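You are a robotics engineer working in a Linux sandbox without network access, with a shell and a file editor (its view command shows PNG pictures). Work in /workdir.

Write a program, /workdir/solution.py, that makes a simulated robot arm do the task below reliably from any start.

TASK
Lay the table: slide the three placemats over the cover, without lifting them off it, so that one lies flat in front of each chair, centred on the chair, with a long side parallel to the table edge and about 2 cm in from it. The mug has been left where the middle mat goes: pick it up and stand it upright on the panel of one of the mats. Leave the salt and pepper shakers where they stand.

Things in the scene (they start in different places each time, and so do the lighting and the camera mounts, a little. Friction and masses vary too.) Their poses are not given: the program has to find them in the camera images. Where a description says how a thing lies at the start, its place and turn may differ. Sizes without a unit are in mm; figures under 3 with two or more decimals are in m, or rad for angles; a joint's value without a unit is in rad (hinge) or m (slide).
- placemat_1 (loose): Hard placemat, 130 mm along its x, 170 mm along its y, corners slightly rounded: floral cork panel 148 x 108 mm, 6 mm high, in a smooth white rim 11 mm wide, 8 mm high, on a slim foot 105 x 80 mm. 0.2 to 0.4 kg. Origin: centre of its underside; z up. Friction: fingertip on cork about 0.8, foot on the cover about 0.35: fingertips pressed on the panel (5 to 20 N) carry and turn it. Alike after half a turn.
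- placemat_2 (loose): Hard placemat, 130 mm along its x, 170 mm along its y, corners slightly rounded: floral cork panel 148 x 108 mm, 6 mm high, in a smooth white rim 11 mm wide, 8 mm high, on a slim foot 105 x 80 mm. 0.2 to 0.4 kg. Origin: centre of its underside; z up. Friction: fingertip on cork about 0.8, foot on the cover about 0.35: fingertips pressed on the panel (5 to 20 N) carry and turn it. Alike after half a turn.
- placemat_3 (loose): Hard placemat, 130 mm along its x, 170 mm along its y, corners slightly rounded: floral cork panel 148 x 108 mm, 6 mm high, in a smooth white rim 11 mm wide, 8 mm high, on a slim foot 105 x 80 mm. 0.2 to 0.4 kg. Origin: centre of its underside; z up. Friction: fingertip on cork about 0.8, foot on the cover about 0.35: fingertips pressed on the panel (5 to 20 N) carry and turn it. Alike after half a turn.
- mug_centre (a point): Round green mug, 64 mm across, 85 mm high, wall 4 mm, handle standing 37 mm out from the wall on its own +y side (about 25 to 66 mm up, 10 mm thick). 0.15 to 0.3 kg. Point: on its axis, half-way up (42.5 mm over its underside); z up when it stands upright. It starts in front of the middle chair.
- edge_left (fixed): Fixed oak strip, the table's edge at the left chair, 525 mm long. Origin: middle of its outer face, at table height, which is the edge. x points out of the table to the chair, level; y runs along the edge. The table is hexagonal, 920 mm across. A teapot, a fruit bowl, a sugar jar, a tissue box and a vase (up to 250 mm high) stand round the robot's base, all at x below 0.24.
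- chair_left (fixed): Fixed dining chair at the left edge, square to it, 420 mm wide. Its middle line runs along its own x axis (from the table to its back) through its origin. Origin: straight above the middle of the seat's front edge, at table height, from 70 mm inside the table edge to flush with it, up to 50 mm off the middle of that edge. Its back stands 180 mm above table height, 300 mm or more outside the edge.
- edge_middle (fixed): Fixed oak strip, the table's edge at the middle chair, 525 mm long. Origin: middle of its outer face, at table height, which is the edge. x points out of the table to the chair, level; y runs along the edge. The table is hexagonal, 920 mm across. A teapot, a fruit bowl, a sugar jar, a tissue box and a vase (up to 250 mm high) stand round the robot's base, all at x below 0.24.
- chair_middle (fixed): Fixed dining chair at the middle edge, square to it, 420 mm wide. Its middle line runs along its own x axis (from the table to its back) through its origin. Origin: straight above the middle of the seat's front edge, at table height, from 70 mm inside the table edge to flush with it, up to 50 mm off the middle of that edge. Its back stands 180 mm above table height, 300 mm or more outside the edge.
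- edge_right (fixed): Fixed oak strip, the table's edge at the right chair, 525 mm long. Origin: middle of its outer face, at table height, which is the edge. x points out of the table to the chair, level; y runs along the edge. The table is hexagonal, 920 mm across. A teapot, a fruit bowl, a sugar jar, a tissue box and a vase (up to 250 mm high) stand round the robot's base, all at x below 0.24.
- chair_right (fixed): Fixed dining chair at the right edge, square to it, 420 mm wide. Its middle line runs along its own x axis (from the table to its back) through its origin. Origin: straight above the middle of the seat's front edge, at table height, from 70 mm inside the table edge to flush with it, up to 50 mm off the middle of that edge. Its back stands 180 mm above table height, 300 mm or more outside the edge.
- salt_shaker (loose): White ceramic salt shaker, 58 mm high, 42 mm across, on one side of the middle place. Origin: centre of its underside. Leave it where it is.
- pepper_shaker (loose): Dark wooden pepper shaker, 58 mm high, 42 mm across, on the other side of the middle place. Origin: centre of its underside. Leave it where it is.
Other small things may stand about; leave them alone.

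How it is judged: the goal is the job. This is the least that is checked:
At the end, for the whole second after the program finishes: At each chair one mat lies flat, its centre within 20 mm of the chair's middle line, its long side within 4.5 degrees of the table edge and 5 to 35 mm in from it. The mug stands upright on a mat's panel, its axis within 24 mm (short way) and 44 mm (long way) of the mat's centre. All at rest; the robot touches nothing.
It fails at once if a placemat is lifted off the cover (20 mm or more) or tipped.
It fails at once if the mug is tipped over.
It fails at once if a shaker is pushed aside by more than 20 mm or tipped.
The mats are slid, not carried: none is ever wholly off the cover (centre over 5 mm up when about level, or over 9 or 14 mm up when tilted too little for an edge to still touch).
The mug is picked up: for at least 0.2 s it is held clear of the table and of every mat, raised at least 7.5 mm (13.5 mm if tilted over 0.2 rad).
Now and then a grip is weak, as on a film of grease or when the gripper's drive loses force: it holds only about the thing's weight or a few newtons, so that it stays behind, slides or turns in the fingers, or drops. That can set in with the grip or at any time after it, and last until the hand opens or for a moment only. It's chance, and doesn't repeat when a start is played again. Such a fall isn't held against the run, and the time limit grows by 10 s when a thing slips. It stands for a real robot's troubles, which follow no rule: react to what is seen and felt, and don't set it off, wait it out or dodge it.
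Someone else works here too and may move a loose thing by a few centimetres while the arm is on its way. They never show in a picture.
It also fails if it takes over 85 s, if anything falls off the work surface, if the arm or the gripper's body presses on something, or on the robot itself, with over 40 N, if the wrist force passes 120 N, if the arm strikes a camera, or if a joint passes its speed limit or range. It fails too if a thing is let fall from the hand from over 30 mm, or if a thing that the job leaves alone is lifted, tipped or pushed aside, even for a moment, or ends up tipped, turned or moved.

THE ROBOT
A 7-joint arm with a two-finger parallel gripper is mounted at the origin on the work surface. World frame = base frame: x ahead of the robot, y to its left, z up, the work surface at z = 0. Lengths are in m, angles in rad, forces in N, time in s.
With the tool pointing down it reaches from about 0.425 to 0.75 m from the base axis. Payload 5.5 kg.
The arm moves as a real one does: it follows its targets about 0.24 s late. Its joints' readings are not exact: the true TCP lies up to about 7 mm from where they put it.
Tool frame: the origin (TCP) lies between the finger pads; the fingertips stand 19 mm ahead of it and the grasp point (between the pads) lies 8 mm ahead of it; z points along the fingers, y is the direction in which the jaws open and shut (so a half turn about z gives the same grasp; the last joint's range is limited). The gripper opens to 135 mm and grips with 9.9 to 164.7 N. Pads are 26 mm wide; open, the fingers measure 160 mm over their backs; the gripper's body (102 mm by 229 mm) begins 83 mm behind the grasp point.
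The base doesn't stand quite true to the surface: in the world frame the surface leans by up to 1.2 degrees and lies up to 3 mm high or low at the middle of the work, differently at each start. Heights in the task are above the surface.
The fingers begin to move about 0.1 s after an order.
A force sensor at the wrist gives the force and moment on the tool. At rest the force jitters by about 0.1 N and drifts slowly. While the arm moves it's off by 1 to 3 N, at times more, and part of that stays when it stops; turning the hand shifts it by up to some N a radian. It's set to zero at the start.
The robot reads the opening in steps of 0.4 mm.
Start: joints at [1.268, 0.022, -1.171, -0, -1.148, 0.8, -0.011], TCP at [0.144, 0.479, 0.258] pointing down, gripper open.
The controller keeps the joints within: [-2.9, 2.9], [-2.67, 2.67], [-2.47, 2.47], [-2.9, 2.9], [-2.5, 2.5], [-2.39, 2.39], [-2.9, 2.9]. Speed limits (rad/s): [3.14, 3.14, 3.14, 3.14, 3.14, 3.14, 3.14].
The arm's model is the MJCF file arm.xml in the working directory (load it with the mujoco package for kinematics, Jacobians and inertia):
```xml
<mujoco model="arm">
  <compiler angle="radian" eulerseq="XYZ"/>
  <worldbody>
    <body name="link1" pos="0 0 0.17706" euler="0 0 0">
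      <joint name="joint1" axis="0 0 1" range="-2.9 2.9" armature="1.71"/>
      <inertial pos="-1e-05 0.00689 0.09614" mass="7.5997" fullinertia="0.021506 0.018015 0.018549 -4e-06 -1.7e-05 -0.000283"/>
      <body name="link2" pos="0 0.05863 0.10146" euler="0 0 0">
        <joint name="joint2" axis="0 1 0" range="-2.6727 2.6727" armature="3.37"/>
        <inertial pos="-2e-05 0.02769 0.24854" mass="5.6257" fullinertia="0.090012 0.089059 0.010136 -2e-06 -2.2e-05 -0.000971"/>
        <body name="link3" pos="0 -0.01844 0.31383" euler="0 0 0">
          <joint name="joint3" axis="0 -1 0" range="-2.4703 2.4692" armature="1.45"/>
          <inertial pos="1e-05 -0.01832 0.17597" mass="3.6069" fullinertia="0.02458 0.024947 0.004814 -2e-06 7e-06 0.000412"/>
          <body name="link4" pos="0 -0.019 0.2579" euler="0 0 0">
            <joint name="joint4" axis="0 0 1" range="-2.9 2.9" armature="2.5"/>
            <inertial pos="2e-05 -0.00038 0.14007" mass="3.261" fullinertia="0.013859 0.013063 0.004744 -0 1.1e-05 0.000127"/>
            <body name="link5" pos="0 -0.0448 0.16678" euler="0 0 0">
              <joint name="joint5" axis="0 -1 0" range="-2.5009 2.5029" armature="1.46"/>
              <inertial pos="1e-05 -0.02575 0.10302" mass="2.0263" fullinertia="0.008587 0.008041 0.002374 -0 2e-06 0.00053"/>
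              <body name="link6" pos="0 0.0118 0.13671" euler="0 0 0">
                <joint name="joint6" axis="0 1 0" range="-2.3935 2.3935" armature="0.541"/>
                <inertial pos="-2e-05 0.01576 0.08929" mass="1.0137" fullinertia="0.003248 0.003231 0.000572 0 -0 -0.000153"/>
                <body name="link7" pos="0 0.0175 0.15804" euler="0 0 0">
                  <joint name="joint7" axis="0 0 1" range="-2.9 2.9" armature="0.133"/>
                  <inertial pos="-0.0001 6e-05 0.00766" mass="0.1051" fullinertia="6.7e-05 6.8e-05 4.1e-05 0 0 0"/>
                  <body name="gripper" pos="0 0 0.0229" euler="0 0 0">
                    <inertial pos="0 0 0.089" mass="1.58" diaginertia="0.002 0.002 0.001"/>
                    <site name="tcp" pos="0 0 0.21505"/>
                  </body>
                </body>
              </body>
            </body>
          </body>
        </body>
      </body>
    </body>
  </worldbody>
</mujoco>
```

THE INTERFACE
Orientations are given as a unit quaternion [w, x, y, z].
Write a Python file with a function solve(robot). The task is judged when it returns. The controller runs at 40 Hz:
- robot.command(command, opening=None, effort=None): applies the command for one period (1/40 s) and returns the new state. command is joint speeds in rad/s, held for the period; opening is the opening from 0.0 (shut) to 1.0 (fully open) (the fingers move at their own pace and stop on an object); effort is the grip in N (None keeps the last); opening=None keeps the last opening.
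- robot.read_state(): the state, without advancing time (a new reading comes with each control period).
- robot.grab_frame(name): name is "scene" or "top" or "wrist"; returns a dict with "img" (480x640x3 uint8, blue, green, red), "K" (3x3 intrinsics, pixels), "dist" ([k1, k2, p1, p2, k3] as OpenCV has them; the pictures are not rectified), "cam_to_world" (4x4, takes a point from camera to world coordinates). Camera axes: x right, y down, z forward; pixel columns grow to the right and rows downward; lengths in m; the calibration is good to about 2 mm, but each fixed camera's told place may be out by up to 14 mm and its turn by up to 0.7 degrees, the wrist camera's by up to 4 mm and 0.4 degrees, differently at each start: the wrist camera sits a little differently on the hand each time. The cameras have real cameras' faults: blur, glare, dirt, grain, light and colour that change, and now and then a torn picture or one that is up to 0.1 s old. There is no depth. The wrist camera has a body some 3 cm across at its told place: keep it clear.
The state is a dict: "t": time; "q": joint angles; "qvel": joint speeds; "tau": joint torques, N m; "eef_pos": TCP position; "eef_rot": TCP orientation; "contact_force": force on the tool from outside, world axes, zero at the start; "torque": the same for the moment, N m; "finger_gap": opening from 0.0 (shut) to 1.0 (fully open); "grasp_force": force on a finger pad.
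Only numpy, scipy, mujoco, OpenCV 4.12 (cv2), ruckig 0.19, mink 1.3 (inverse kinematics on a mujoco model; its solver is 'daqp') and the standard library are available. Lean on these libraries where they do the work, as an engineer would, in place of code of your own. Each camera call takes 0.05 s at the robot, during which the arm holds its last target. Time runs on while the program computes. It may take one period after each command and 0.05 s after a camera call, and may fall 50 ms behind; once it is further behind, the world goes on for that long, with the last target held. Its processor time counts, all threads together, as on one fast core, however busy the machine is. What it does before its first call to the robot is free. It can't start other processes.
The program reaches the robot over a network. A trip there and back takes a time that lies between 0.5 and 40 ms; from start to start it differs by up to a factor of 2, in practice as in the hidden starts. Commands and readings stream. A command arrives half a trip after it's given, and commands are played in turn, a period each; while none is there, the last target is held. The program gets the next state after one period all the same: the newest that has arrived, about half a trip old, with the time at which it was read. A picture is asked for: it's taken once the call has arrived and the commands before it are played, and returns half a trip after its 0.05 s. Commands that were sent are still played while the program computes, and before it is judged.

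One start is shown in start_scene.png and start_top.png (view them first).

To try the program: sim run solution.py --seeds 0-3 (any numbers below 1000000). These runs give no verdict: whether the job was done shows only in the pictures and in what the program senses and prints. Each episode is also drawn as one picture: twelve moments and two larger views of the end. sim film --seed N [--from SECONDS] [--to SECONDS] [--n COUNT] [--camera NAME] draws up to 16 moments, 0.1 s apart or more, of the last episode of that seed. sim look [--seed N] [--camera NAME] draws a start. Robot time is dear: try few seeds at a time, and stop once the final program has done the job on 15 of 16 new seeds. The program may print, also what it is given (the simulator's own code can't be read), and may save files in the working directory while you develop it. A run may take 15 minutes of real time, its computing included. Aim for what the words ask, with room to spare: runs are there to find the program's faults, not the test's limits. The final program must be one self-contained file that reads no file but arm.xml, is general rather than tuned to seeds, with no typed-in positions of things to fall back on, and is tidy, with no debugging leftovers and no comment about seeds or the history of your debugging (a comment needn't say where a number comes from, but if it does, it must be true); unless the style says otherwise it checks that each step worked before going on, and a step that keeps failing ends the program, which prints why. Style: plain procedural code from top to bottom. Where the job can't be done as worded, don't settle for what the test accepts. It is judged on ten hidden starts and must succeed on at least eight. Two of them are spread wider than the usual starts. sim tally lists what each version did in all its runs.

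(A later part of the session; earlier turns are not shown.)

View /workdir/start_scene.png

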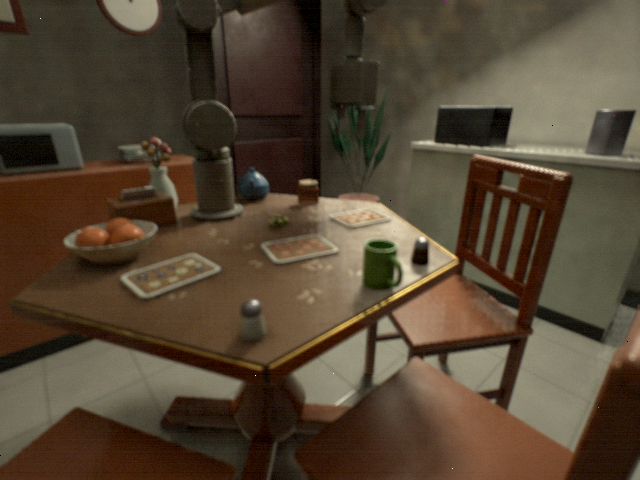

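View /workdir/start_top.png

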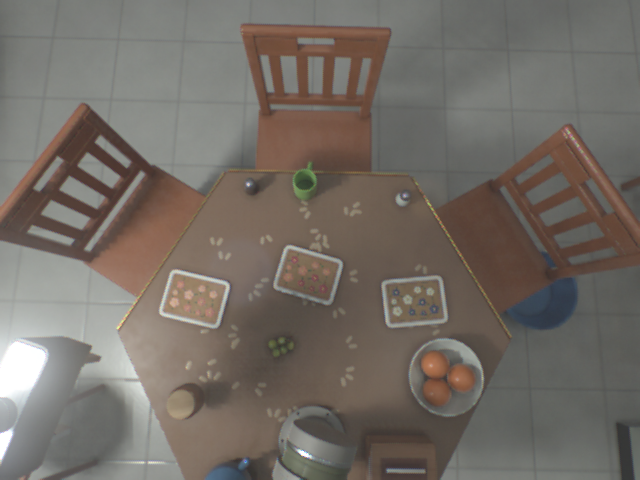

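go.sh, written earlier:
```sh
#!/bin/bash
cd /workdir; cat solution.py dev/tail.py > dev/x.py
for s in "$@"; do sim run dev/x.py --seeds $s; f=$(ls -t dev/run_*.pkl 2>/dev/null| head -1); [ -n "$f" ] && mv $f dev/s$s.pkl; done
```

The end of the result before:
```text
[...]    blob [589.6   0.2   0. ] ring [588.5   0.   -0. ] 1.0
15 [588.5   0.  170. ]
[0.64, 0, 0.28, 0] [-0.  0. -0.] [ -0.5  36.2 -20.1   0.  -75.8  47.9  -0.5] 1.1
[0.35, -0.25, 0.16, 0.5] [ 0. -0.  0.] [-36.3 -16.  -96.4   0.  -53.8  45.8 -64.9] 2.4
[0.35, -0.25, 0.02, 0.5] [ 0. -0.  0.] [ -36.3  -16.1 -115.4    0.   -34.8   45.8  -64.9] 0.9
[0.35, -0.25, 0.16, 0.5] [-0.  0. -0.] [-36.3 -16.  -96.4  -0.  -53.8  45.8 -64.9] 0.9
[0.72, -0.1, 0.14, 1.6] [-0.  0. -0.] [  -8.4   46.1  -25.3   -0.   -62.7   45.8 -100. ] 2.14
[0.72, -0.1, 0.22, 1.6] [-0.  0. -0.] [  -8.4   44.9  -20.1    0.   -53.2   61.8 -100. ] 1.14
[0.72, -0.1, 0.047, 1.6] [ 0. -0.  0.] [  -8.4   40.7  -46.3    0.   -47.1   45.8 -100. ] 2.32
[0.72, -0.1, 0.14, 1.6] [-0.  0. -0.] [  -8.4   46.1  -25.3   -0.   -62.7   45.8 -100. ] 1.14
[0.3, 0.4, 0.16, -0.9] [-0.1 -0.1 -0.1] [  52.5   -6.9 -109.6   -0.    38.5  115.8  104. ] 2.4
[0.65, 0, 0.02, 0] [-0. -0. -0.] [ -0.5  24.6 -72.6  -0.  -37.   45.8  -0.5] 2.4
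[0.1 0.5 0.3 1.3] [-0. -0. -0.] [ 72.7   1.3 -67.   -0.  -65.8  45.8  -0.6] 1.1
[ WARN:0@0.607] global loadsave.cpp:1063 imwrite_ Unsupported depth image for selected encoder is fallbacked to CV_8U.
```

```bash
cd /workdir; python - <<'E'
import sys; sys.path.insert(0,'dev'); from ed import Ed
e=Ed('solution.py'); rep=e.rep
rep("cost=[0, 0, 0, 0, 0, 0.003, 0])","cost=[0, 0, 0, 0, 0, 0.01, 0], gain=0.15)")
e.between("    start, end = (np.array([np.hypot","def rise",'''    start, end = (np.array([np.hypot(p[0], p[1]), bearing(p), p[2], p[3] - bearing(p)]) for p in (arm.pose, goal))
    for s in ramp(np.max(np.abs(end - start) / [0.6, 2, 1, 3.5]), speed, 2.5 * speed):
        radius, angle, z, twist = start + s * (end - start)
        step(arm, [*(radius * unit(angle)), z, angle + twist], trim, **grip)


''')
e.save()
E
python dev/t5.py 2>/dev/null| tail -11; dev/go.sh 4 7 10
```

```text
[0.64, 0, 0.28, 0] [-0.  0. -0.] [ -0.5  36.2 -20.1   0.  -75.8  47.9  -0.5] 1.1
[0.35, -0.25, 0.16, 0.5] [-0.  0.  0.] [-36.3 -16.  -96.4   0.  -53.8  45.8 -64.9] 2.18
[0.35, -0.25, 0.02, 0.5] [-0.  0.  0.] [ -36.3  -16.1 -115.4    0.   -34.9   45.8  -64.9] 0.9
[0.35, -0.25, 0.16, 0.5] [-0.  0. -0.] [-36.3 -16.  -96.4  -0.  -53.8  45.9 -64.9] 0.9
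[0.72, -0.1, 0.14, 1.6] [-0.  0. -0.] [  -8.4   46.1  -25.4   -0.   -62.6   45.9 -100. ] 1.64
[0.72, -0.1, 0.22, 1.6] [-0.  0. -0.] [  -8.4   44.9  -20.1    0.   -53.2   61.8 -100. ] 1.11
[0.72, -0.1, 0.047, 1.6] [-0.  0.  0.] [  -8.4   40.7  -46.4   -0.   -47.    45.9 -100. ] 1.6
[0.72, -0.1, 0.14, 1.6] [-0.  0. -0.] [  -8.4   46.1  -25.4   -0.   -62.6   45.9 -100. ] 1.15
[0.3, 0.4, 0.16, -0.9] [0. 0. 0.] [ 52.5  -3.4 -85.4   0.  -52.2  45.8 104. ] 1.92
[0.65, 0, 0.02, 0] [-0.  0. -0.] [ -0.5  24.6 -72.6  -0.  -37.   45.8  -0.5] 1.92
[0.1 0.5 0.3 1.3] [-0. -0. -0.] [ 72.7   1.3 -67.   -0.  -65.8  45.8  -0.6] 1.1
seed 4: ran (48.85 s, 1.27 s of it while the program computed)
  peaks (forces smoothed over 0.04 s; joint_speed as a share of its limit): {'wrist_N': 31.91, 'joint_speed': 0.59}
  printed:
       [0.0] find_mug [ 600.1 -114.8 -180. ]
       [2.6] survey corr [  5.3 -15.1   1. ]
       [5.9] approach_mat diff [-4.3  5.7  0. ] floor -3.6
       [6.6] touch_panel 2.3
       [10.8] drag True [ 86.5 -49.9 -83.9]
       [12.1] drag True [14.4  8.3 -1. ]
       [12.1] slide_mat err [ 1.4 -1.7 -0.1]
    12.9 s: slide_mat (right): done
       [16.9] approach_mat diff [2.9 3.5 0.2] floor -4.6
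       [17.6] touch_panel 1.4
       [21.6] drag True [192.6 -10.1  49.6]
       [22.9] drag True [11.2 -7.1  0.8]
       [22.9] slide_mat err [0.8 1.2 0.1]
    23.7 s: slide_mat (left): done
       [25.7] find_mug [ 605.3 -118.7 -180. ]
       [27.7] set_jaws 62.6
       [34.3] set_jaws 109.8
    34.9 s: move_mug (right): done
       [38.4] approach_mat diff [1.6 2.4 0.1] floor -7.3
       [39.1] touch_panel -1.5
       [42.9] drag True [  69.6 -102.4    3.8]
       [44.0] drag True [ 4.6 -3.1 -1. ]
       [44.0] slide_mat err [-0. -1.  0.]
    44.8 s: slide_mat (middle): done
       [47.1] find_mug [ 452.9 -330.5  125. ]
       [47.1] inspect [ 1.4  1.6 -0.  -0.4 -0.1  0.1 -1.7 -1.5 -0.1]
    left mat: 19 mm from the edge, +2 mm off the chair's line, -0.0 degrees
    middle mat: 20 mm from the edge, -0 mm off the chair's line, +0.1 degrees
    right mat: 22 mm from the edge, -1 mm off the chair's line, -0.1 degrees
    The table is laid; the mug is 3 mm from the middle of the right mat.
seed 4 drawn, picture: /workdir/pics/film_22_4.png
1 run
seed 7: ran (52.45 s, 1.26 s of it while the program computed)
  peaks (forces smoothed over 0.04 s; joint_speed as a share of its limit): {'wrist_N': 29.38, 'joint_speed': 0.59}
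  printed:
       [0.0] find_mug [566.9  70.2 -95. ]
       [2.6] survey corr [-4.3 -2.   0.1]
       [5.9] approach_mat diff [-1.5  3.3  0. ] floor -8.9
       [7.0] touch_panel -6.3
       [12.8] drag True [ 26.3 -60.7 -85.7]
       [14.0] drag True [ 6.7 -2.  -1.6]
       [14.0] slide_mat err [ 0.5 -0.1 -0.3]
    14.8 s: slide_mat (right): done
       [18.8] approach_mat diff [ 7.1 -0.6 -0.1] floor 1.4
       [20.2] touch_panel 2.2
       [24.8] drag True [128.7 -15.   73. ]
       [24.8] slide_mat err [-0.5  0.5 -0.3]
    25.6 s: slide_mat (left): done
       [27.3] find_mug [564.1  68.5 -95. ]
       [29.6] set_jaws 62.2
       [36.5] set_jaws 109.8
    37.2 s: move_mug (left): done
       [40.6] approach_mat diff [-0.3  2.2  0.3] floor -4.0
       [41.9] touch_panel -2.5
       [46.5] drag True [125.4  65.2  14.7]
       [47.6] drag True [4.2 3.6 0.6]
       [47.6] slide_mat err [-0.1 -0.3  0. ]
    48.4 s: slide_mat (middle): done
       [50.8] find_mug [ 449.3  332.6 -115. ]
       [50.8] inspect [ 1.6 -1.3 -0.4 -0.9  3.   0.7  0.2  2.3 -0.7]
    left mat: 18 mm from the edge, -1 mm off the chair's line, -0.4 degrees
    middle mat: 21 mm from the edge, +3 mm off the chair's line, +0.7 degrees
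    right mat: 20 mm from the edge, +2 mm off the chair's line, -0.7 degrees
    The table is laid; the mug is 4 mm from the middle of the left mat.
seed 7 drawn, picture: /workdir/pics/film_23_7.png
1 run
seed 10: ran (50.18 s, 1.31 s of it while the program computed)
  peaks (forces smoothed over 0.04 s; joint_speed as a share of its limit): {'wrist_N': 30.0, 'joint_speed': 0.61}
  printed:
       [0.0] find_mug [642.2  38.2  30. ]
       [2.6] survey corr [ -1.  -17.3   0.8]
       [5.9] approach_mat diff [-5.5  6.3 -0.3] floor -6.0
       [6.8] touch_panel -1.6
       [10.6] drag True [111.7 -46.7 -63.9]
       [11.9] drag True [13.5  0.1 -5.8]
       [11.9] slide_mat err [ 0.4 -1.3 -0.1]
    12.7 s: slide_mat (right): done
       [16.6] approach_mat diff [ 5.1  1.8 -0. ] floor -2.1
       [17.5] touch_panel 2.2
       [21.3] drag True [83.1 -2.2 74. ]
       [22.6] drag True [11.9 -4.1  3.1]
       [22.6] slide_mat err [0.  1.  0.1]
    23.4 s: slide_mat (left): done
       [25.2] find_mug [639.5  33.8  30. ]
       [27.5] set_jaws 62.2
       [34.3] set_jaws 109.8
    34.9 s: move_mug (left): done
       [38.4] approach_mat diff [-1.6  5.5 -0.1] floor -6.6
       [39.2] touch_panel -1.8
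       [44.1] drag True [146.4  93.9  18.2]
       [45.3] drag True [9.  2.  4.1]
       [45.3] slide_mat err [ 0.2  0.5 -0.1]
    46.2 s: slide_mat (middle): done
       [48.5] find_mug [471.9 312.3  60. ]
       [48.5] inspect [-2.3 -3.  -0.2 -3.3  2.  -0.2  0.2  1.8 -0.6]
    left mat: 22 mm from the edge, -3 mm off the chair's line, -0.2 degrees
    middle mat: 23 mm from the edge, +2 mm off the chair's line, -0.2 degrees
    right mat: 20 mm from the edge, +2 mm off the chair's line, -0.6 degrees
    The table is laid; the mug is 5 mm from the middle of the left mat.
seed 10 drawn, picture: /workdir/pics/film_24_10.png
1 run
```

View /workdir/pics/film_23_7.png

```bash
cd /workdir; python dev/show.py 7; cat > dev/clut.py <<'E'
import pickle,sys
sys.path.insert(0,'.')
from solution import *
out=[]
for s in sys.argv[1:]:
    D=pickle.load(open(f'dev/s{s}.pkl','rb')); sc=D['scene']; L=D['log']
    tops=[dict(f,img=cv2.imdecode(f['img'],1).astype(np.float32)) for t,n,f in D['frames'] if n=='top']
    for f,k in ((tops[0],0),(tops[-1],1)):
        im=sample(corrected(f,sc.correction),sc.points,0)[0].astype(np.uint8)
        def dr(p,c): cv2.polylines(im,[np.int32((p-sc.points[0,0])/MAP_STEP)],False,c)
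        if k==0:
            im[sc.clutter]=(0,0,255)
            for n,p in D['ev']:
                if n=='drag': dr(p[:,:2],(0,255,255))
            dr(L[(L[:,12]>30)][:,5:7],(255,0,255))
        out.append(im.transpose(1,0,2)[::-1,::-1])
while len(out)%4: out.append(out[0]*0)
cv2.imwrite('dev/r.png',np.vstack([np.hstack(out[i:i+4]) for i in range(0,len(out),4)]))
E
python dev/clut.py 4 7 10
```

View /workdir/dev/r.png

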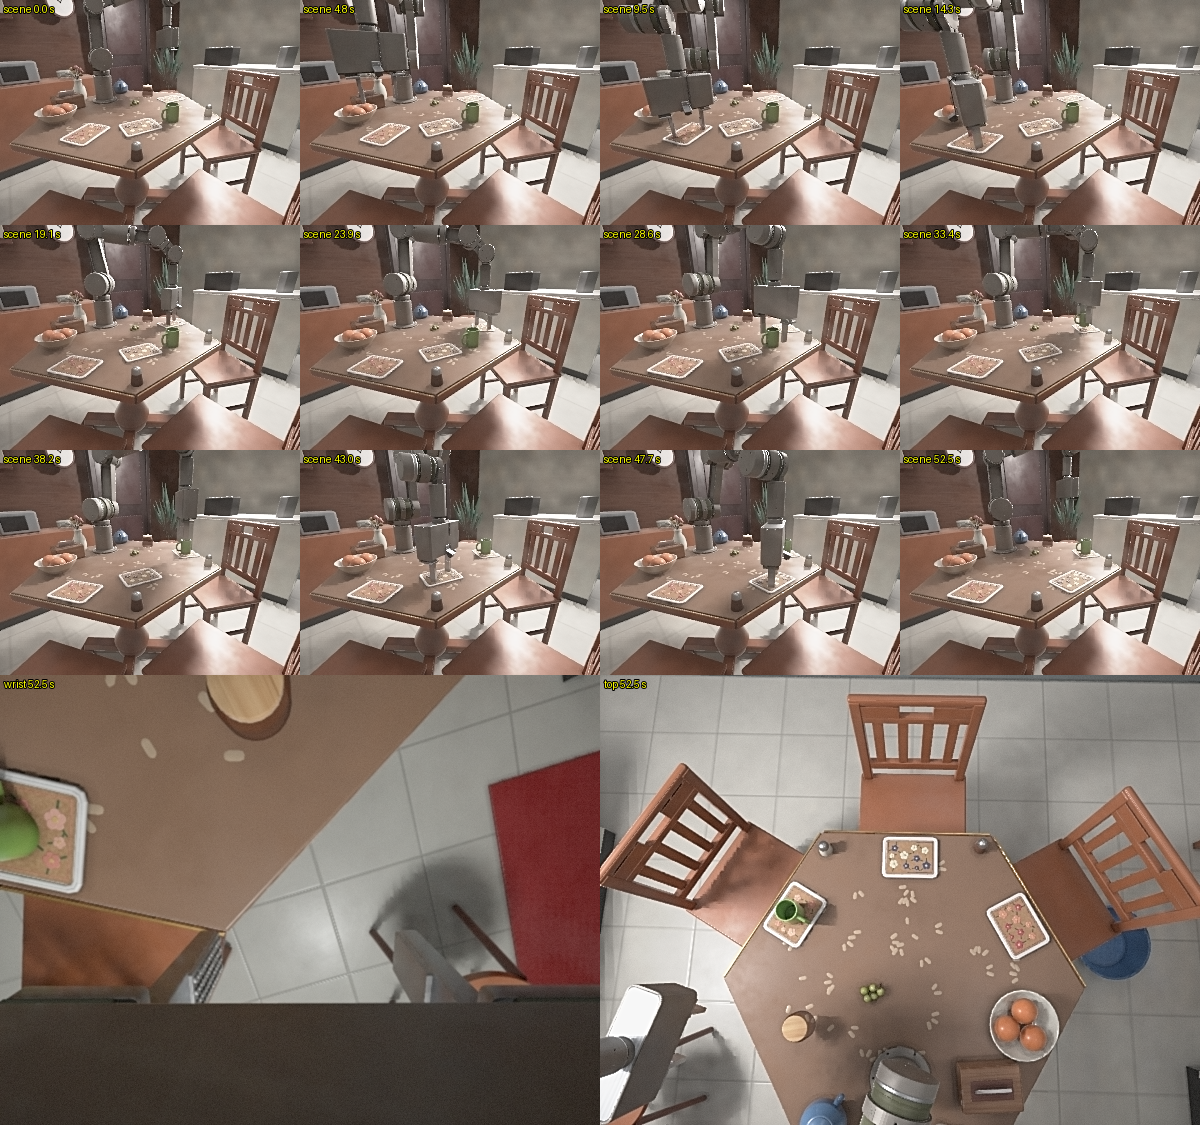

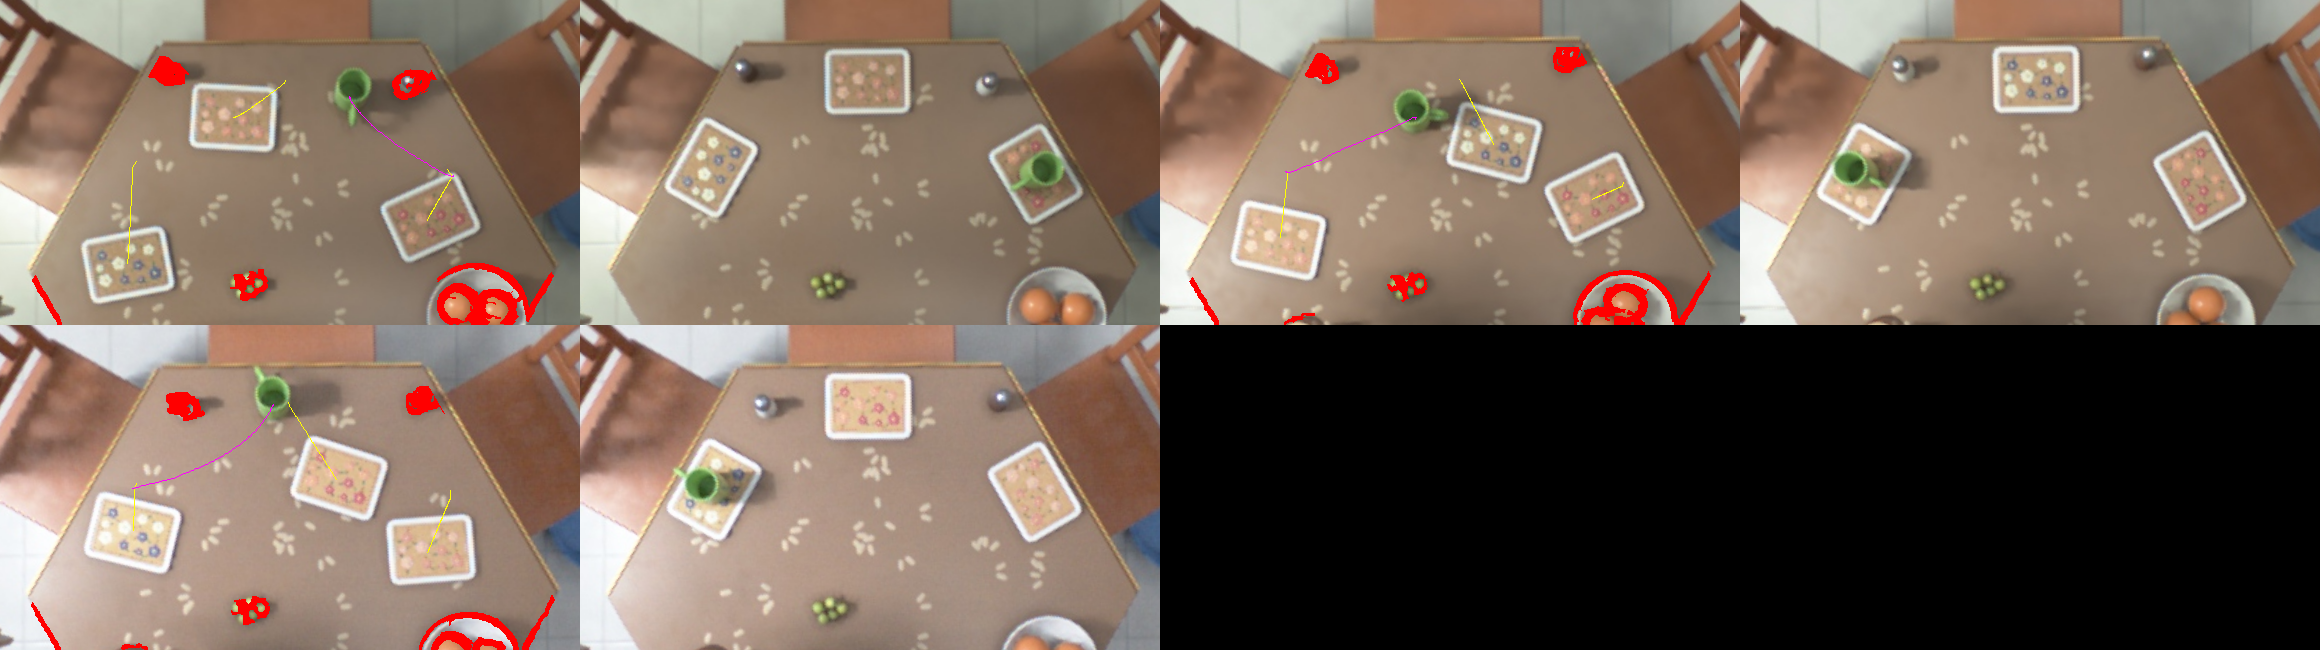

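```bash
cd /workdir; python - <<'E'
import sys; sys.path.insert(0,'dev'); from ed import Ed
e=Ed('solution.py'); rep=e.rep
rep("mat.floor + RIM_TOP + FINGERTIP + 0.006","mat.floor + RIM_TOP + FINGERTIP + 0.010")
e.between("def set_mug_down","# ---------------------------------------------------------------- the job",'''def carry(arm, grip, path, height):
    """Lift the mug and take it along a path, watching it. Says whether it stayed put in the jaws."""
    move(arm, [*arm.pose[:2], height, arm.pose[3]], speed=0.15)
    settle(arm)
    for count, pose in enumerate(timed(path, 0.15, 1.0)):
        weak = arm.state["grasp_force"] < GRIP_FORCE / 2
        if count % (4 if weak else 10) == 0 and has_slipped(arm, grip):
            return False
        step(arm, [*pose[:2], height, pose[2]])
    settle(arm)
    return not has_slipped(arm, grip)


def set_mug_down(arm, lowest):
    """Lower the mug until it stands, and let go."""
    settle(arm)
    if lower_to_contact(arm, lowest, 0.012, 5.0):
        step(arm, [*arm.pose[:2], arm.state["eef_pos"][2], arm.pose[3]])
    set_jaws(arm, PRESS_OPENING)


def move_mug(arm, scene, index):
    """Pick the mug up and stand it in the middle of a mat. Returns what went wrong, or None."""
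    on_mat = any(np.all(mug_offset(scene, i) < MAT_HALF) for i in range(3))
    floor = np.mean(scene.floors[[0, 2]]) + on_mat * PANEL_TOP
    opening = approach_mug(arm, scene, floor)
    if opening is None:
        return "the wrist camera did not find the mug"
    move(arm, [*scene.mug[:2], arm.pose[2] - 0.015, arm.pose[3]], opening=opening / FULL_OPENING)
    move(arm, [*scene.mug[:2], floor + GRIP_HEIGHT, arm.pose[3]], speed=0.2)
    settle(arm)
    gap = set_jaws(arm, 0.0, GRIP_FORCE)
    if abs(gap - 2 * MUG_RADIUS) > 0.006:
        set_jaws(arm, opening)
        return "the jaws did not close on the mug's wall"
    grip = note_grip(arm, gap, floor)

    # The mug travels just clear of the mats, so round the clutter, and ends with its handle across the mat.
    start, goal = arm.pose[[0, 1, 3]], scene.mats[index] + scene.offsets[index]
    goal[2] = bearing(goal) + wrap(goal[2] - bearing(goal), np.pi)
    handle = scene.mug[2] - start[2]
    outline = np.vstack([(MUG_RADIUS + 0.016) * CIRCLE, placed(HANDLE, [0, 0, handle])])
    path = plan(scene, scene.clutter, outline, start, goal)
    if not carry(arm, grip, path, max(floor, scene.floors[index]) + CARRY_LIFT + GRIP_HEIGHT):
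        scene.deadline = TIME_LIMIT + SLIP_ALLOWANCE
        set_mug_down(arm, floor + GRIP_HEIGHT - 0.006)
        return "the mug slipped in the jaws"
    standing = scene.floors[index] + PANEL_TOP + GRIP_HEIGHT
    move(arm, [*goal[:2], standing + 0.011, goal[2]], speed=0.1)
    set_mug_down(arm, standing - 0.012)
    scene.mug = np.array([*scene.mats[index, :2], goal[2] + handle])
    return None


''')
rep("GRIP_FORCE, GRIP_HEIGHT, CARRY_LIFT = 40.0, 0.028, 0.024","GRIP_FORCE, GRIP_HEIGHT, CARRY_LIFT = 40.0, 0.047, 0.024")
rep("DT, TIME_LIMIT = 1 / 40, 85.0","DT, TIME_LIMIT, SLIP_ALLOWANCE = 1 / 40, 85.0, 10.0")
rep('''def plan_slide(''','''def mug_hinders(scene, index):
    """Whether the mug stands on a mat in such a way that the fingers cannot press on either side of it."""
    offset, handle = mug_offset(scene, index), wrap(scene.mug[2] - scene.mats[index, 2], np.pi)
    straddled = mug_host(scene) == index and offset[1] < 0.010 and abs(handle) < 1.0
    return np.all(offset < MAT_HALF + MUG_RADIUS / 2) and not straddled


def plan_slide(''')
rep('''        under_mug = np.all(mug_offset(scene, index) < MAT_HALF + MUG_RADIUS / 2)
        if under_mug and mug_offset(scene, index).max() > 0.008:
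''','''        if mug_hinders(scene, index):
''')
rep("(10 if action is slide_mat else 13)","(11 if action is slide_mat else 13)")
rep('''    """Move out of the top camera's way and measure everything again."""
''','''    """Move out of the top camera's way and measure everything again."""
    if arm.state["t"] > scene.deadline - 4:
        raise Failure("there is no time to check the result")
''')
e.save()
E
cat solution.py > dev/x.py; cat >> dev/x.py <<'E'

import pickle,time
def solve(robot):
    fr=[]; g=robot.grab_frame
    def gf(n):
        f=g(n); fr.append((n,f)); return f
    arm=connect(SimpleNamespace(grab_frame=gf,command=robot.command,read_state=robot.read_state))
    name='dev/v_%.3f.pkl'%time.time()
    try: sc=survey(arm); print('ok',name,(sc.correction*[1000,1000,57]).round(1))
    except Failure as e: print('FAIL',name,e)
    pickle.dump(fr[:30],open(name,'wb'))
E
sim run dev/x.py --seeds 100-129 | grep -E "^seed [0-9]+:|ok|FAIL|rror" | paste - -
```

```text
seed 100: ran (4.14 s, 0.33 s of it while the program computed)	    ok dev/v_1799218568.055.pkl [ 2.5 18.7 -0. ]
seed 101: ran (4.1 s, 0.31 s of it while the program computed)	    ok dev/v_1799218568.055.pkl [-2.8 -3.3  0.3]
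seed 102: ran (4.07 s, 0.3 s of it while the program computed)	    ok dev/v_1799218568.058.pkl [-20.1 -14.    0.2]
seed 103: ran (4.07 s, 0.3 s of it while the program computed)	    ok dev/v_1799218568.145.pkl [ -3.5 -25.7   0.1]
seed 104: ran (4.16 s, 0.32 s of it while the program computed)	    ok dev/v_1799218577.692.pkl [10.5 -6.6 -0.2]
seed 105: ran (4.08 s, 0.3 s of it while the program computed)	    ok dev/v_1799218577.705.pkl [-21.3 -29.4   1. ]
seed 106: ran (4.1 s, 0.33 s of it while the program computed)	    ok dev/v_1799218577.777.pkl [-6.5 -0.3  0.6]
seed 107: ran (4.08 s, 0.3 s of it while the program computed)	    ok dev/v_1799218577.941.pkl [-4.2  7.7  0.3]
seed 108: ran (4.1 s, 0.3 s of it while the program computed)	    ok dev/v_1799218587.095.pkl [-4.9  6.3 -0. ]
seed 109: ran (4.1 s, 0.31 s of it while the program computed)	    ok dev/v_1799218587.290.pkl [-5.5 27.9 -0.2]
seed 110: ran (4.14 s, 0.31 s of it while the program computed)	    ok dev/v_1799218587.426.pkl [20.6 -2.1  0. ]
seed 111: ran (4.1 s, 0.3 s of it while the program computed)	    ok dev/v_1799218587.324.pkl [-6.6  1.8  1.1]
seed 112: ran (4.03 s, 0.28 s of it while the program computed)	    ok dev/v_1799218596.483.pkl [-10.8 -21.1   0.2]
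seed 113: ran (4.08 s, 0.3 s of it while the program computed)	    ok dev/v_1799218596.459.pkl [-21.6  -9.    0.5]
seed 114: ran (4.14 s, 0.31 s of it while the program computed)	    ok dev/v_1799218596.792.pkl [6.7 3.1 0.6]
seed 115: ran (4.07 s, 0.3 s of it while the program computed)	    ok dev/v_1799218597.384.pkl [-2.5 -6.3 -0. ]
seed 116: ran (4.03 s, 0.3 s of it while the program computed)	    ok dev/v_1799218606.015.pkl [ -2.3 -25.9   0.7]
seed 117: ran (4.08 s, 0.32 s of it while the program computed)	    ok dev/v_1799218606.052.pkl [ -1.7 -17.4   0.8]
seed 118: ran (4.08 s, 0.29 s of it while the program computed)	    ok dev/v_1799218606.100.pkl [-1.9 -4.8  0. ]
seed 119: ran (4.03 s, 0.28 s of it while the program computed)	    ok dev/v_1799218606.873.pkl [  1.4 -13.3  -0.1]
seed 120: ran (4.12 s, 0.3 s of it while the program computed)	    ok dev/v_1799218615.453.pkl [-12.4   9.1   0.3]
seed 121: ran (4.14 s, 0.3 s of it while the program computed)	    ok dev/v_1799218615.131.pkl [4.4 7.4 0.6]
seed 122: ran (4.12 s, 0.28 s of it while the program computed)	    ok dev/v_1799218615.950.pkl [10.6 -2.   0.4]
seed 123: ran (4.58 s, 0.52 s of it while the program computed)	    ok dev/v_1799218615.912.pkl [-15.1 -21.4   0.3]
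seed 124: ran (4.11 s, 0.3 s of it while the program computed)	    ok dev/v_1799218624.847.pkl [-30.7  -6.5   1.1]
seed 125: ran (4.08 s, 0.31 s of it while the program computed)	    ok dev/v_1799218625.111.pkl [ 2.  -1.8  0.1]
seed 126: ran (4.1 s, 0.32 s of it while the program computed)	    ok dev/v_1799218625.571.pkl [-6.4 -1.6 -0. ]
seed 127: ran (4.1 s, 0.31 s of it while the program computed)	    ok dev/v_1799218627.839.pkl [-12.6 -25.3   1. ]
seed 128: ran (4.07 s, 0.3 s of it while the program computed)	    ok dev/v_1799218634.365.pkl [-10.4   0.5  -0.5]
seed 129: ran (4.06 s, 0.29 s of it while the program computed)	    ok dev/v_1799218634.385.pkl [ 4.2 -1.3 -0.5]
```

```bash
cd /workdir; cat > dev/t6.py <<'E'
import pickle,sys,glob
src=open('solution.py').read().replace("    camera = local(eye(frame)[:2], edge)[1]\n","    camera = local(eye(frame)[:2], edge)[1]\n    INFO.append((round(widths[first,last]*1000),round(float(contrast[first,last]/np.median(np.abs(onto_seat))))))\n")
INFO=[]; exec(src)
move=lambda *a,**k:None; settle=lambda *a,**k:None
np.set_printoptions(precision=1,suppress=True,linewidth=200); k=np.array([1000,1000,57.3])
out=[];W=[]
for fn in sorted(glob.glob('dev/v_*.pkl')):
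    fr=pickle.load(open(fn,'rb')); its={n:iter([f for m,f in fr if m==n]*5) for n in ('top','wrist')}
    arm=SimpleNamespace(robot=SimpleNamespace(grab_frame=lambda n: next(its[n]))); INFO.clear()
    sc=survey(arm); f=corrected(picture(arm,'top',5),sc.correction); w=picture(arm,'wrist',2)
    m=find_mug(w,sc.mug[:2]-.16,sc.mug[:2]+.16,0.)
    print(len(out),fn[-11:],len(fr),INFO,None if m is None else (m-sc.mug)*k)
    im=sample(f,sc.points,0)[0].astype(np.uint8); im[sc.clutter]=(0,0,255)
    def dr(p,c): cv2.polylines(im,[np.int32((p-sc.points[0,0])/MAP_STEP)],False,c)
    for g in sc.goals: dr(placed(np.array([[0,0],[.3,0]]),g),(0,255,255))
    for j in range(6):
        job=next_job(sc)
        if job is None: break
        if job[0] is slide_mat:
            p,b=plan_slide(sc,job[1])
            if b>0: print('  blocked',job,b)
            for q in p[[0,26,53,79]]: dr(placed(box(MAT_HALF),q),(255,100,0))
            sc.mats[job[1]]=p[-1]
        else:
            y,o=plan_grasp(sc); dr(placed(box([.013,o/2+.0125]),[*sc.mug[:2],y]),(255,0,255)); sc.mug[:2]=sc.mats[job[1]][:2]
    out.append(cv2.resize(im.transpose(1,0,2)[::-1,::-1],None,fx=.7,fy=.7,interpolation=cv2.INTER_AREA)); W.append(cv2.resize(w['img'].astype(np.uint8),None,fx=.5,fy=.5,interpolation=cv2.INTER_AREA))
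for I,n in ((out,'m'),(W,'r')):
    while len(I)%5: I.append(I[0]*0)
    cv2.imwrite(f'dev/{n}.png',np.vstack([np.hstack(I[i:i+5]) for i in range(0,len(I),5)]))
E
python dev/t6.py
```

View /workdir/dev/m.png

View /workdir/dev/r.png

```text
0 568.055.pkl 7 [(331, 129), (335, 117), (336, 117)] [ 1.   0.5 -0.3]
1 568.058.pkl 7 [(340, 97), (337, 115), (336, 97)] [ 0.6  5.1 -0.2]
2 568.145.pkl 7 [(332, 60), (334, 159), (332, 63)] [ 1.9  2.3 -0.1]
3 577.692.pkl 7 [(333, 80), (330, 135), (331, 98)] [ 0.2 -1.2  0.2]
4 577.705.pkl 7 [(335, 124), (335, 156), (334, 134)] [2.  2.5 4. ]
5 577.777.pkl 7 [(336, 75), (335, 119), (334, 87)] [ 2.2 -0.2 -5.6]
6 577.941.pkl 7 [(330, 166), (333, 56), (337, 72)] [ 1.4  0.8 -0.3]
7 587.095.pkl 7 [(335, 121), (336, 128), (335, 77)] [ 0.4 -1.8  0. ]
8 587.290.pkl 7 [(331, 116), (335, 126), (341, 60)] [ 3.6 -4.3  0.2]
9 587.324.pkl 7 [(334, 81), (334, 102), (338, 117)] [ 0.9  1.1 -1.1]
10 587.426.pkl 7 [(334, 139), (335, 127), (333, 117)] [ 0.7 -0.9 -0. ]
11 596.459.pkl 7 [(336, 68), (334, 106), (335, 74)] [ 1.7 -1.7 -0.5]
12 596.483.pkl 7 [(335, 50), (337, 59), (337, 36)] [3.  1.4 4.8]
13 596.792.pkl 7 [(330, 71), (333, 171), (339, 53)] [ 1.8  4.4 -0.6]
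14 597.384.pkl 7 [(332, 29), (334, 28), (336, 17)] [1.1 3.8 0. ]
15 606.015.pkl 7 [(334, 22), (333, 27), (333, 74)] [ 0.8  0.8 -0.8]
16 606.052.pkl 7 [(335, 46), (333, 67), (332, 33)] [ 0.5  0.2 -0.8]
17 606.100.pkl 7 [(336, 31), (334, 121), (336, 57)] [-0. -0. -0.]
18 606.873.pkl 7 [(336, 166), (335, 70), (333, 100)] [0.  1.6 5.1]
19 615.131.pkl 7 [(335, 49), (334, 44), (336, 39)] [ 0.8 -1.2 -0.6]
20 615.453.pkl 7 [(330, 36), (332, 25), (338, 21)] [ 7.5 -4.5 -5.3]
21 615.912.pkl 12 [(339, 39), (335, 39), (338, 30), (339, 43), (336, 35), (337, 30)] None
22 615.950.pkl 7 [(333, 90), (336, 121), (337, 128)] [ 0.1  2.2 -0.5]
23 624.847.pkl 7 [(334, 78), (335, 129), (335, 81)] [ 4.1 -4.  -1.1]
24 625.111.pkl 7 [(337, 87), (339, 181), (338, 106)] [-0.1  0.6 -0.1]
25 625.571.pkl 7 [(332, 160), (335, 194), (338, 149)] [-0.9 -0.3  0. ]
26 627.839.pkl 7 [(337, 62), (339, 60), (339, 132)] [ 1.8  3.2 -1. ]
27 634.365.pkl 7 [(338, 137), (335, 60), (337, 75)] [0.1 3.  0.5]
28 634.385.pkl 7 [(337, 84), (337, 145), (338, 125)] [-0.4  0.   0.5]
numpy/_core/fromnumeric.py:3860: RuntimeWarning: Mean of empty slice.
  return _methods._mean(a, axis=axis, dtype=dtype,
numpy/_core/_methods.py:144: RuntimeWarning: invalid value encountered in divide
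  ret = ret.dtype.type(ret / rcount)
```

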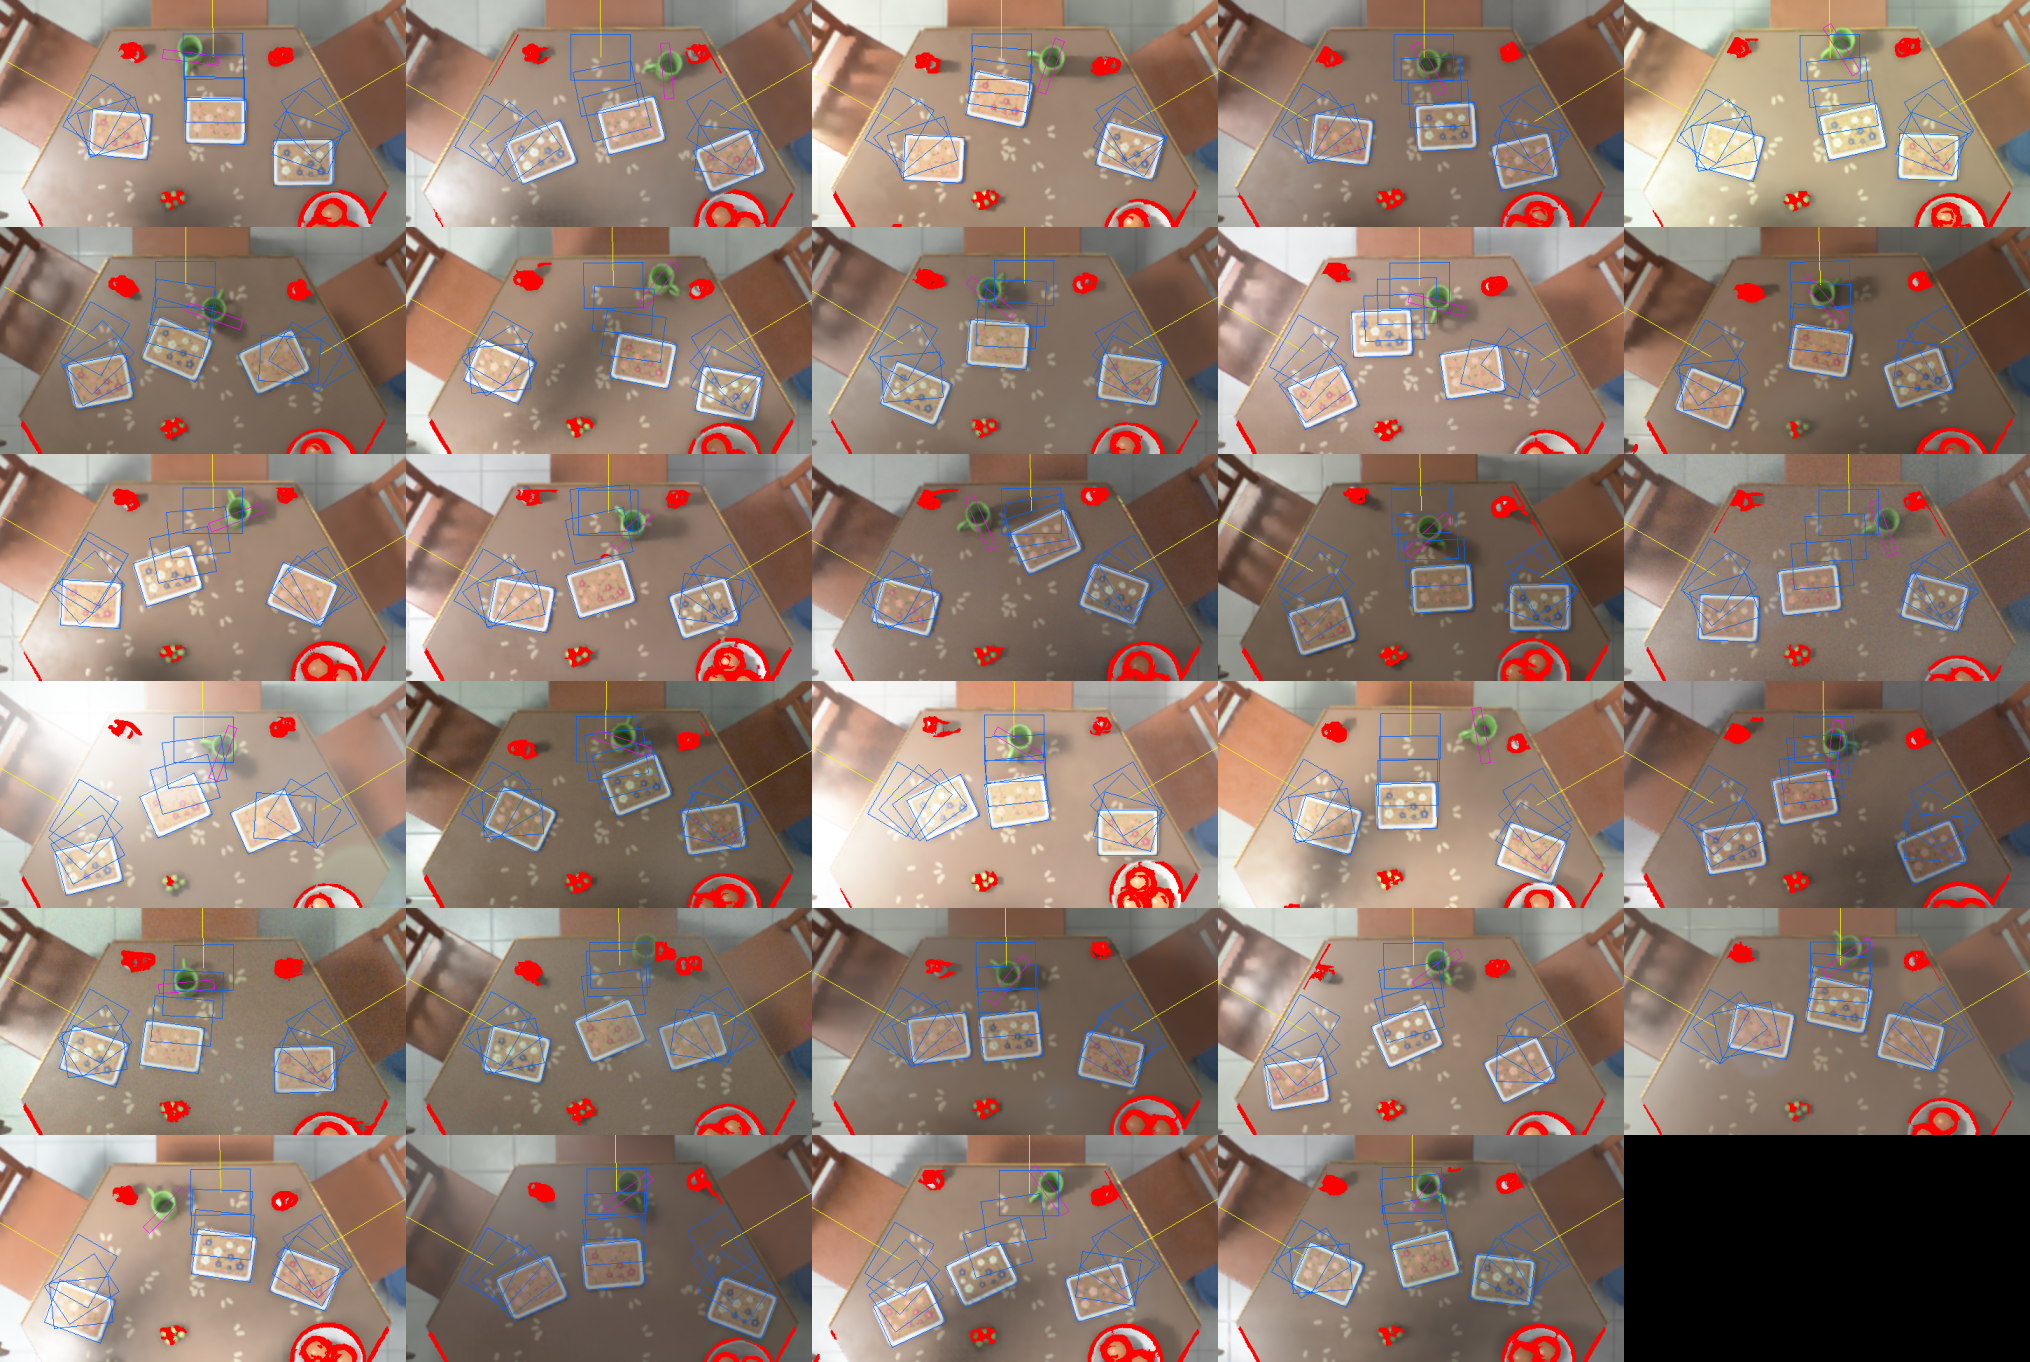

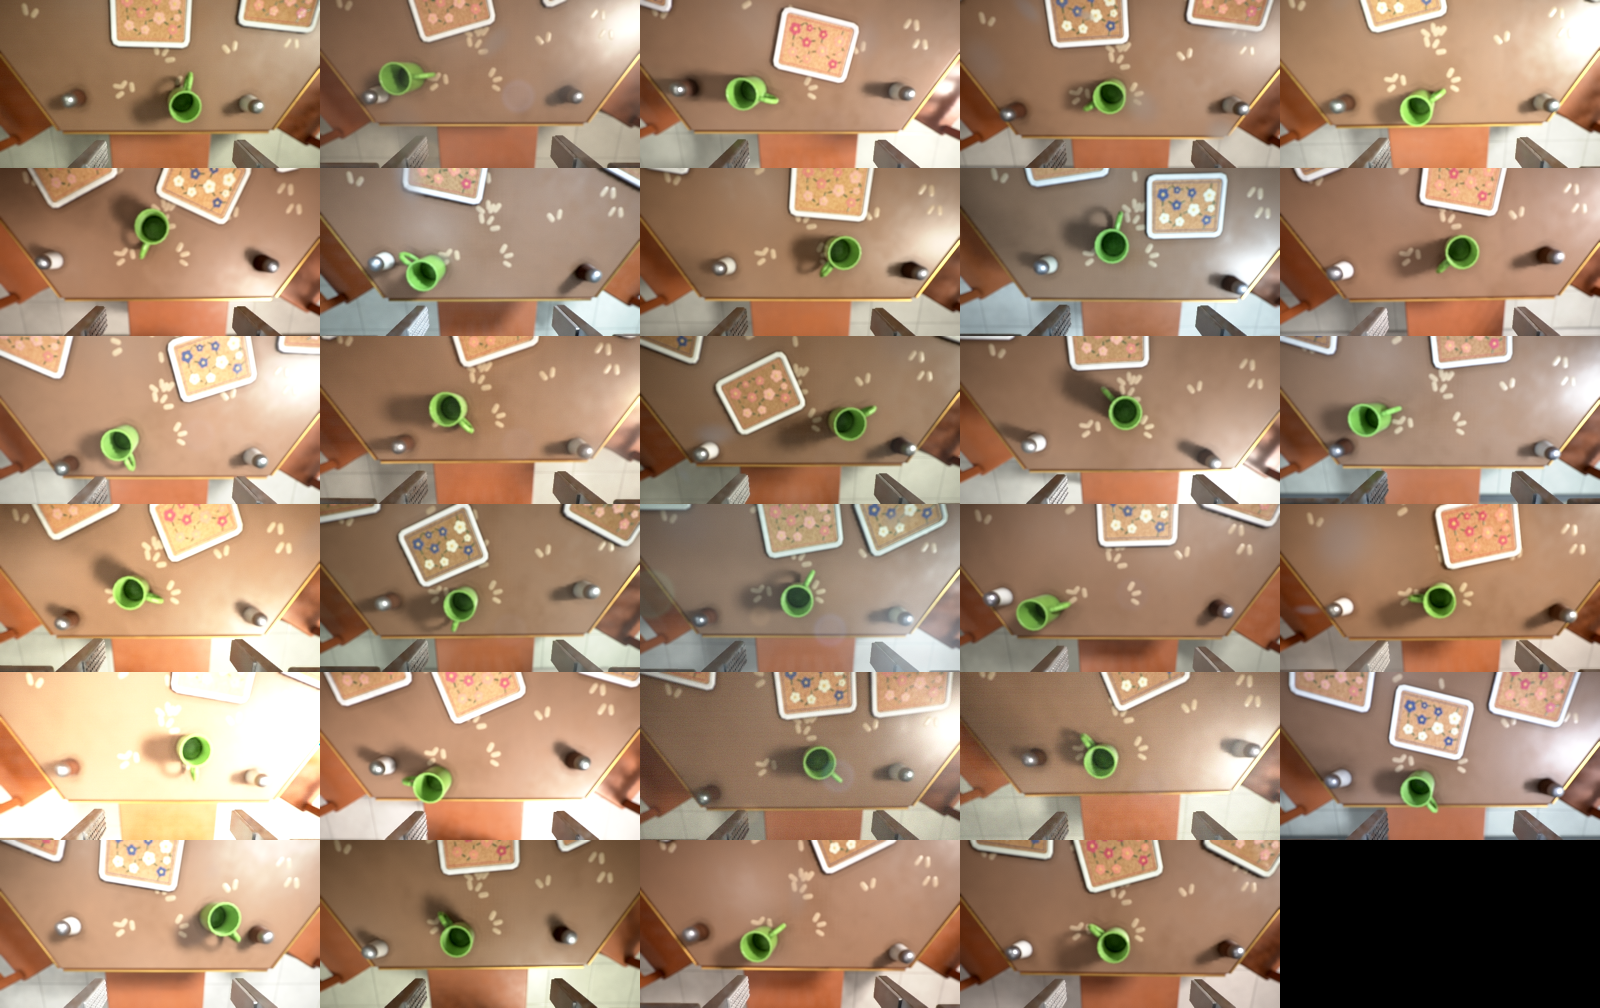

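```bash
cd /workdir; cat > dev/t7.py <<'E'
import pickle,sys
sys.path.insert(0,'.')
from solution import *
fr=pickle.load(open('dev/v_1799218615.912.pkl','rb')); it=iter([f for n,f in fr if n=='top'])
f=picture(SimpleNamespace(robot=SimpleNamespace(grab_frame=lambda n: next(it))),'top',5)
g=greenness(blur(f['img'],1))
cv2.imwrite('dev/r.png',np.hstack([f['img'],np.dstack([(g+.2)*600]*3)]).clip(0,255).astype(np.uint8))
E
python dev/t7.py
```

View /workdir/dev/r.png

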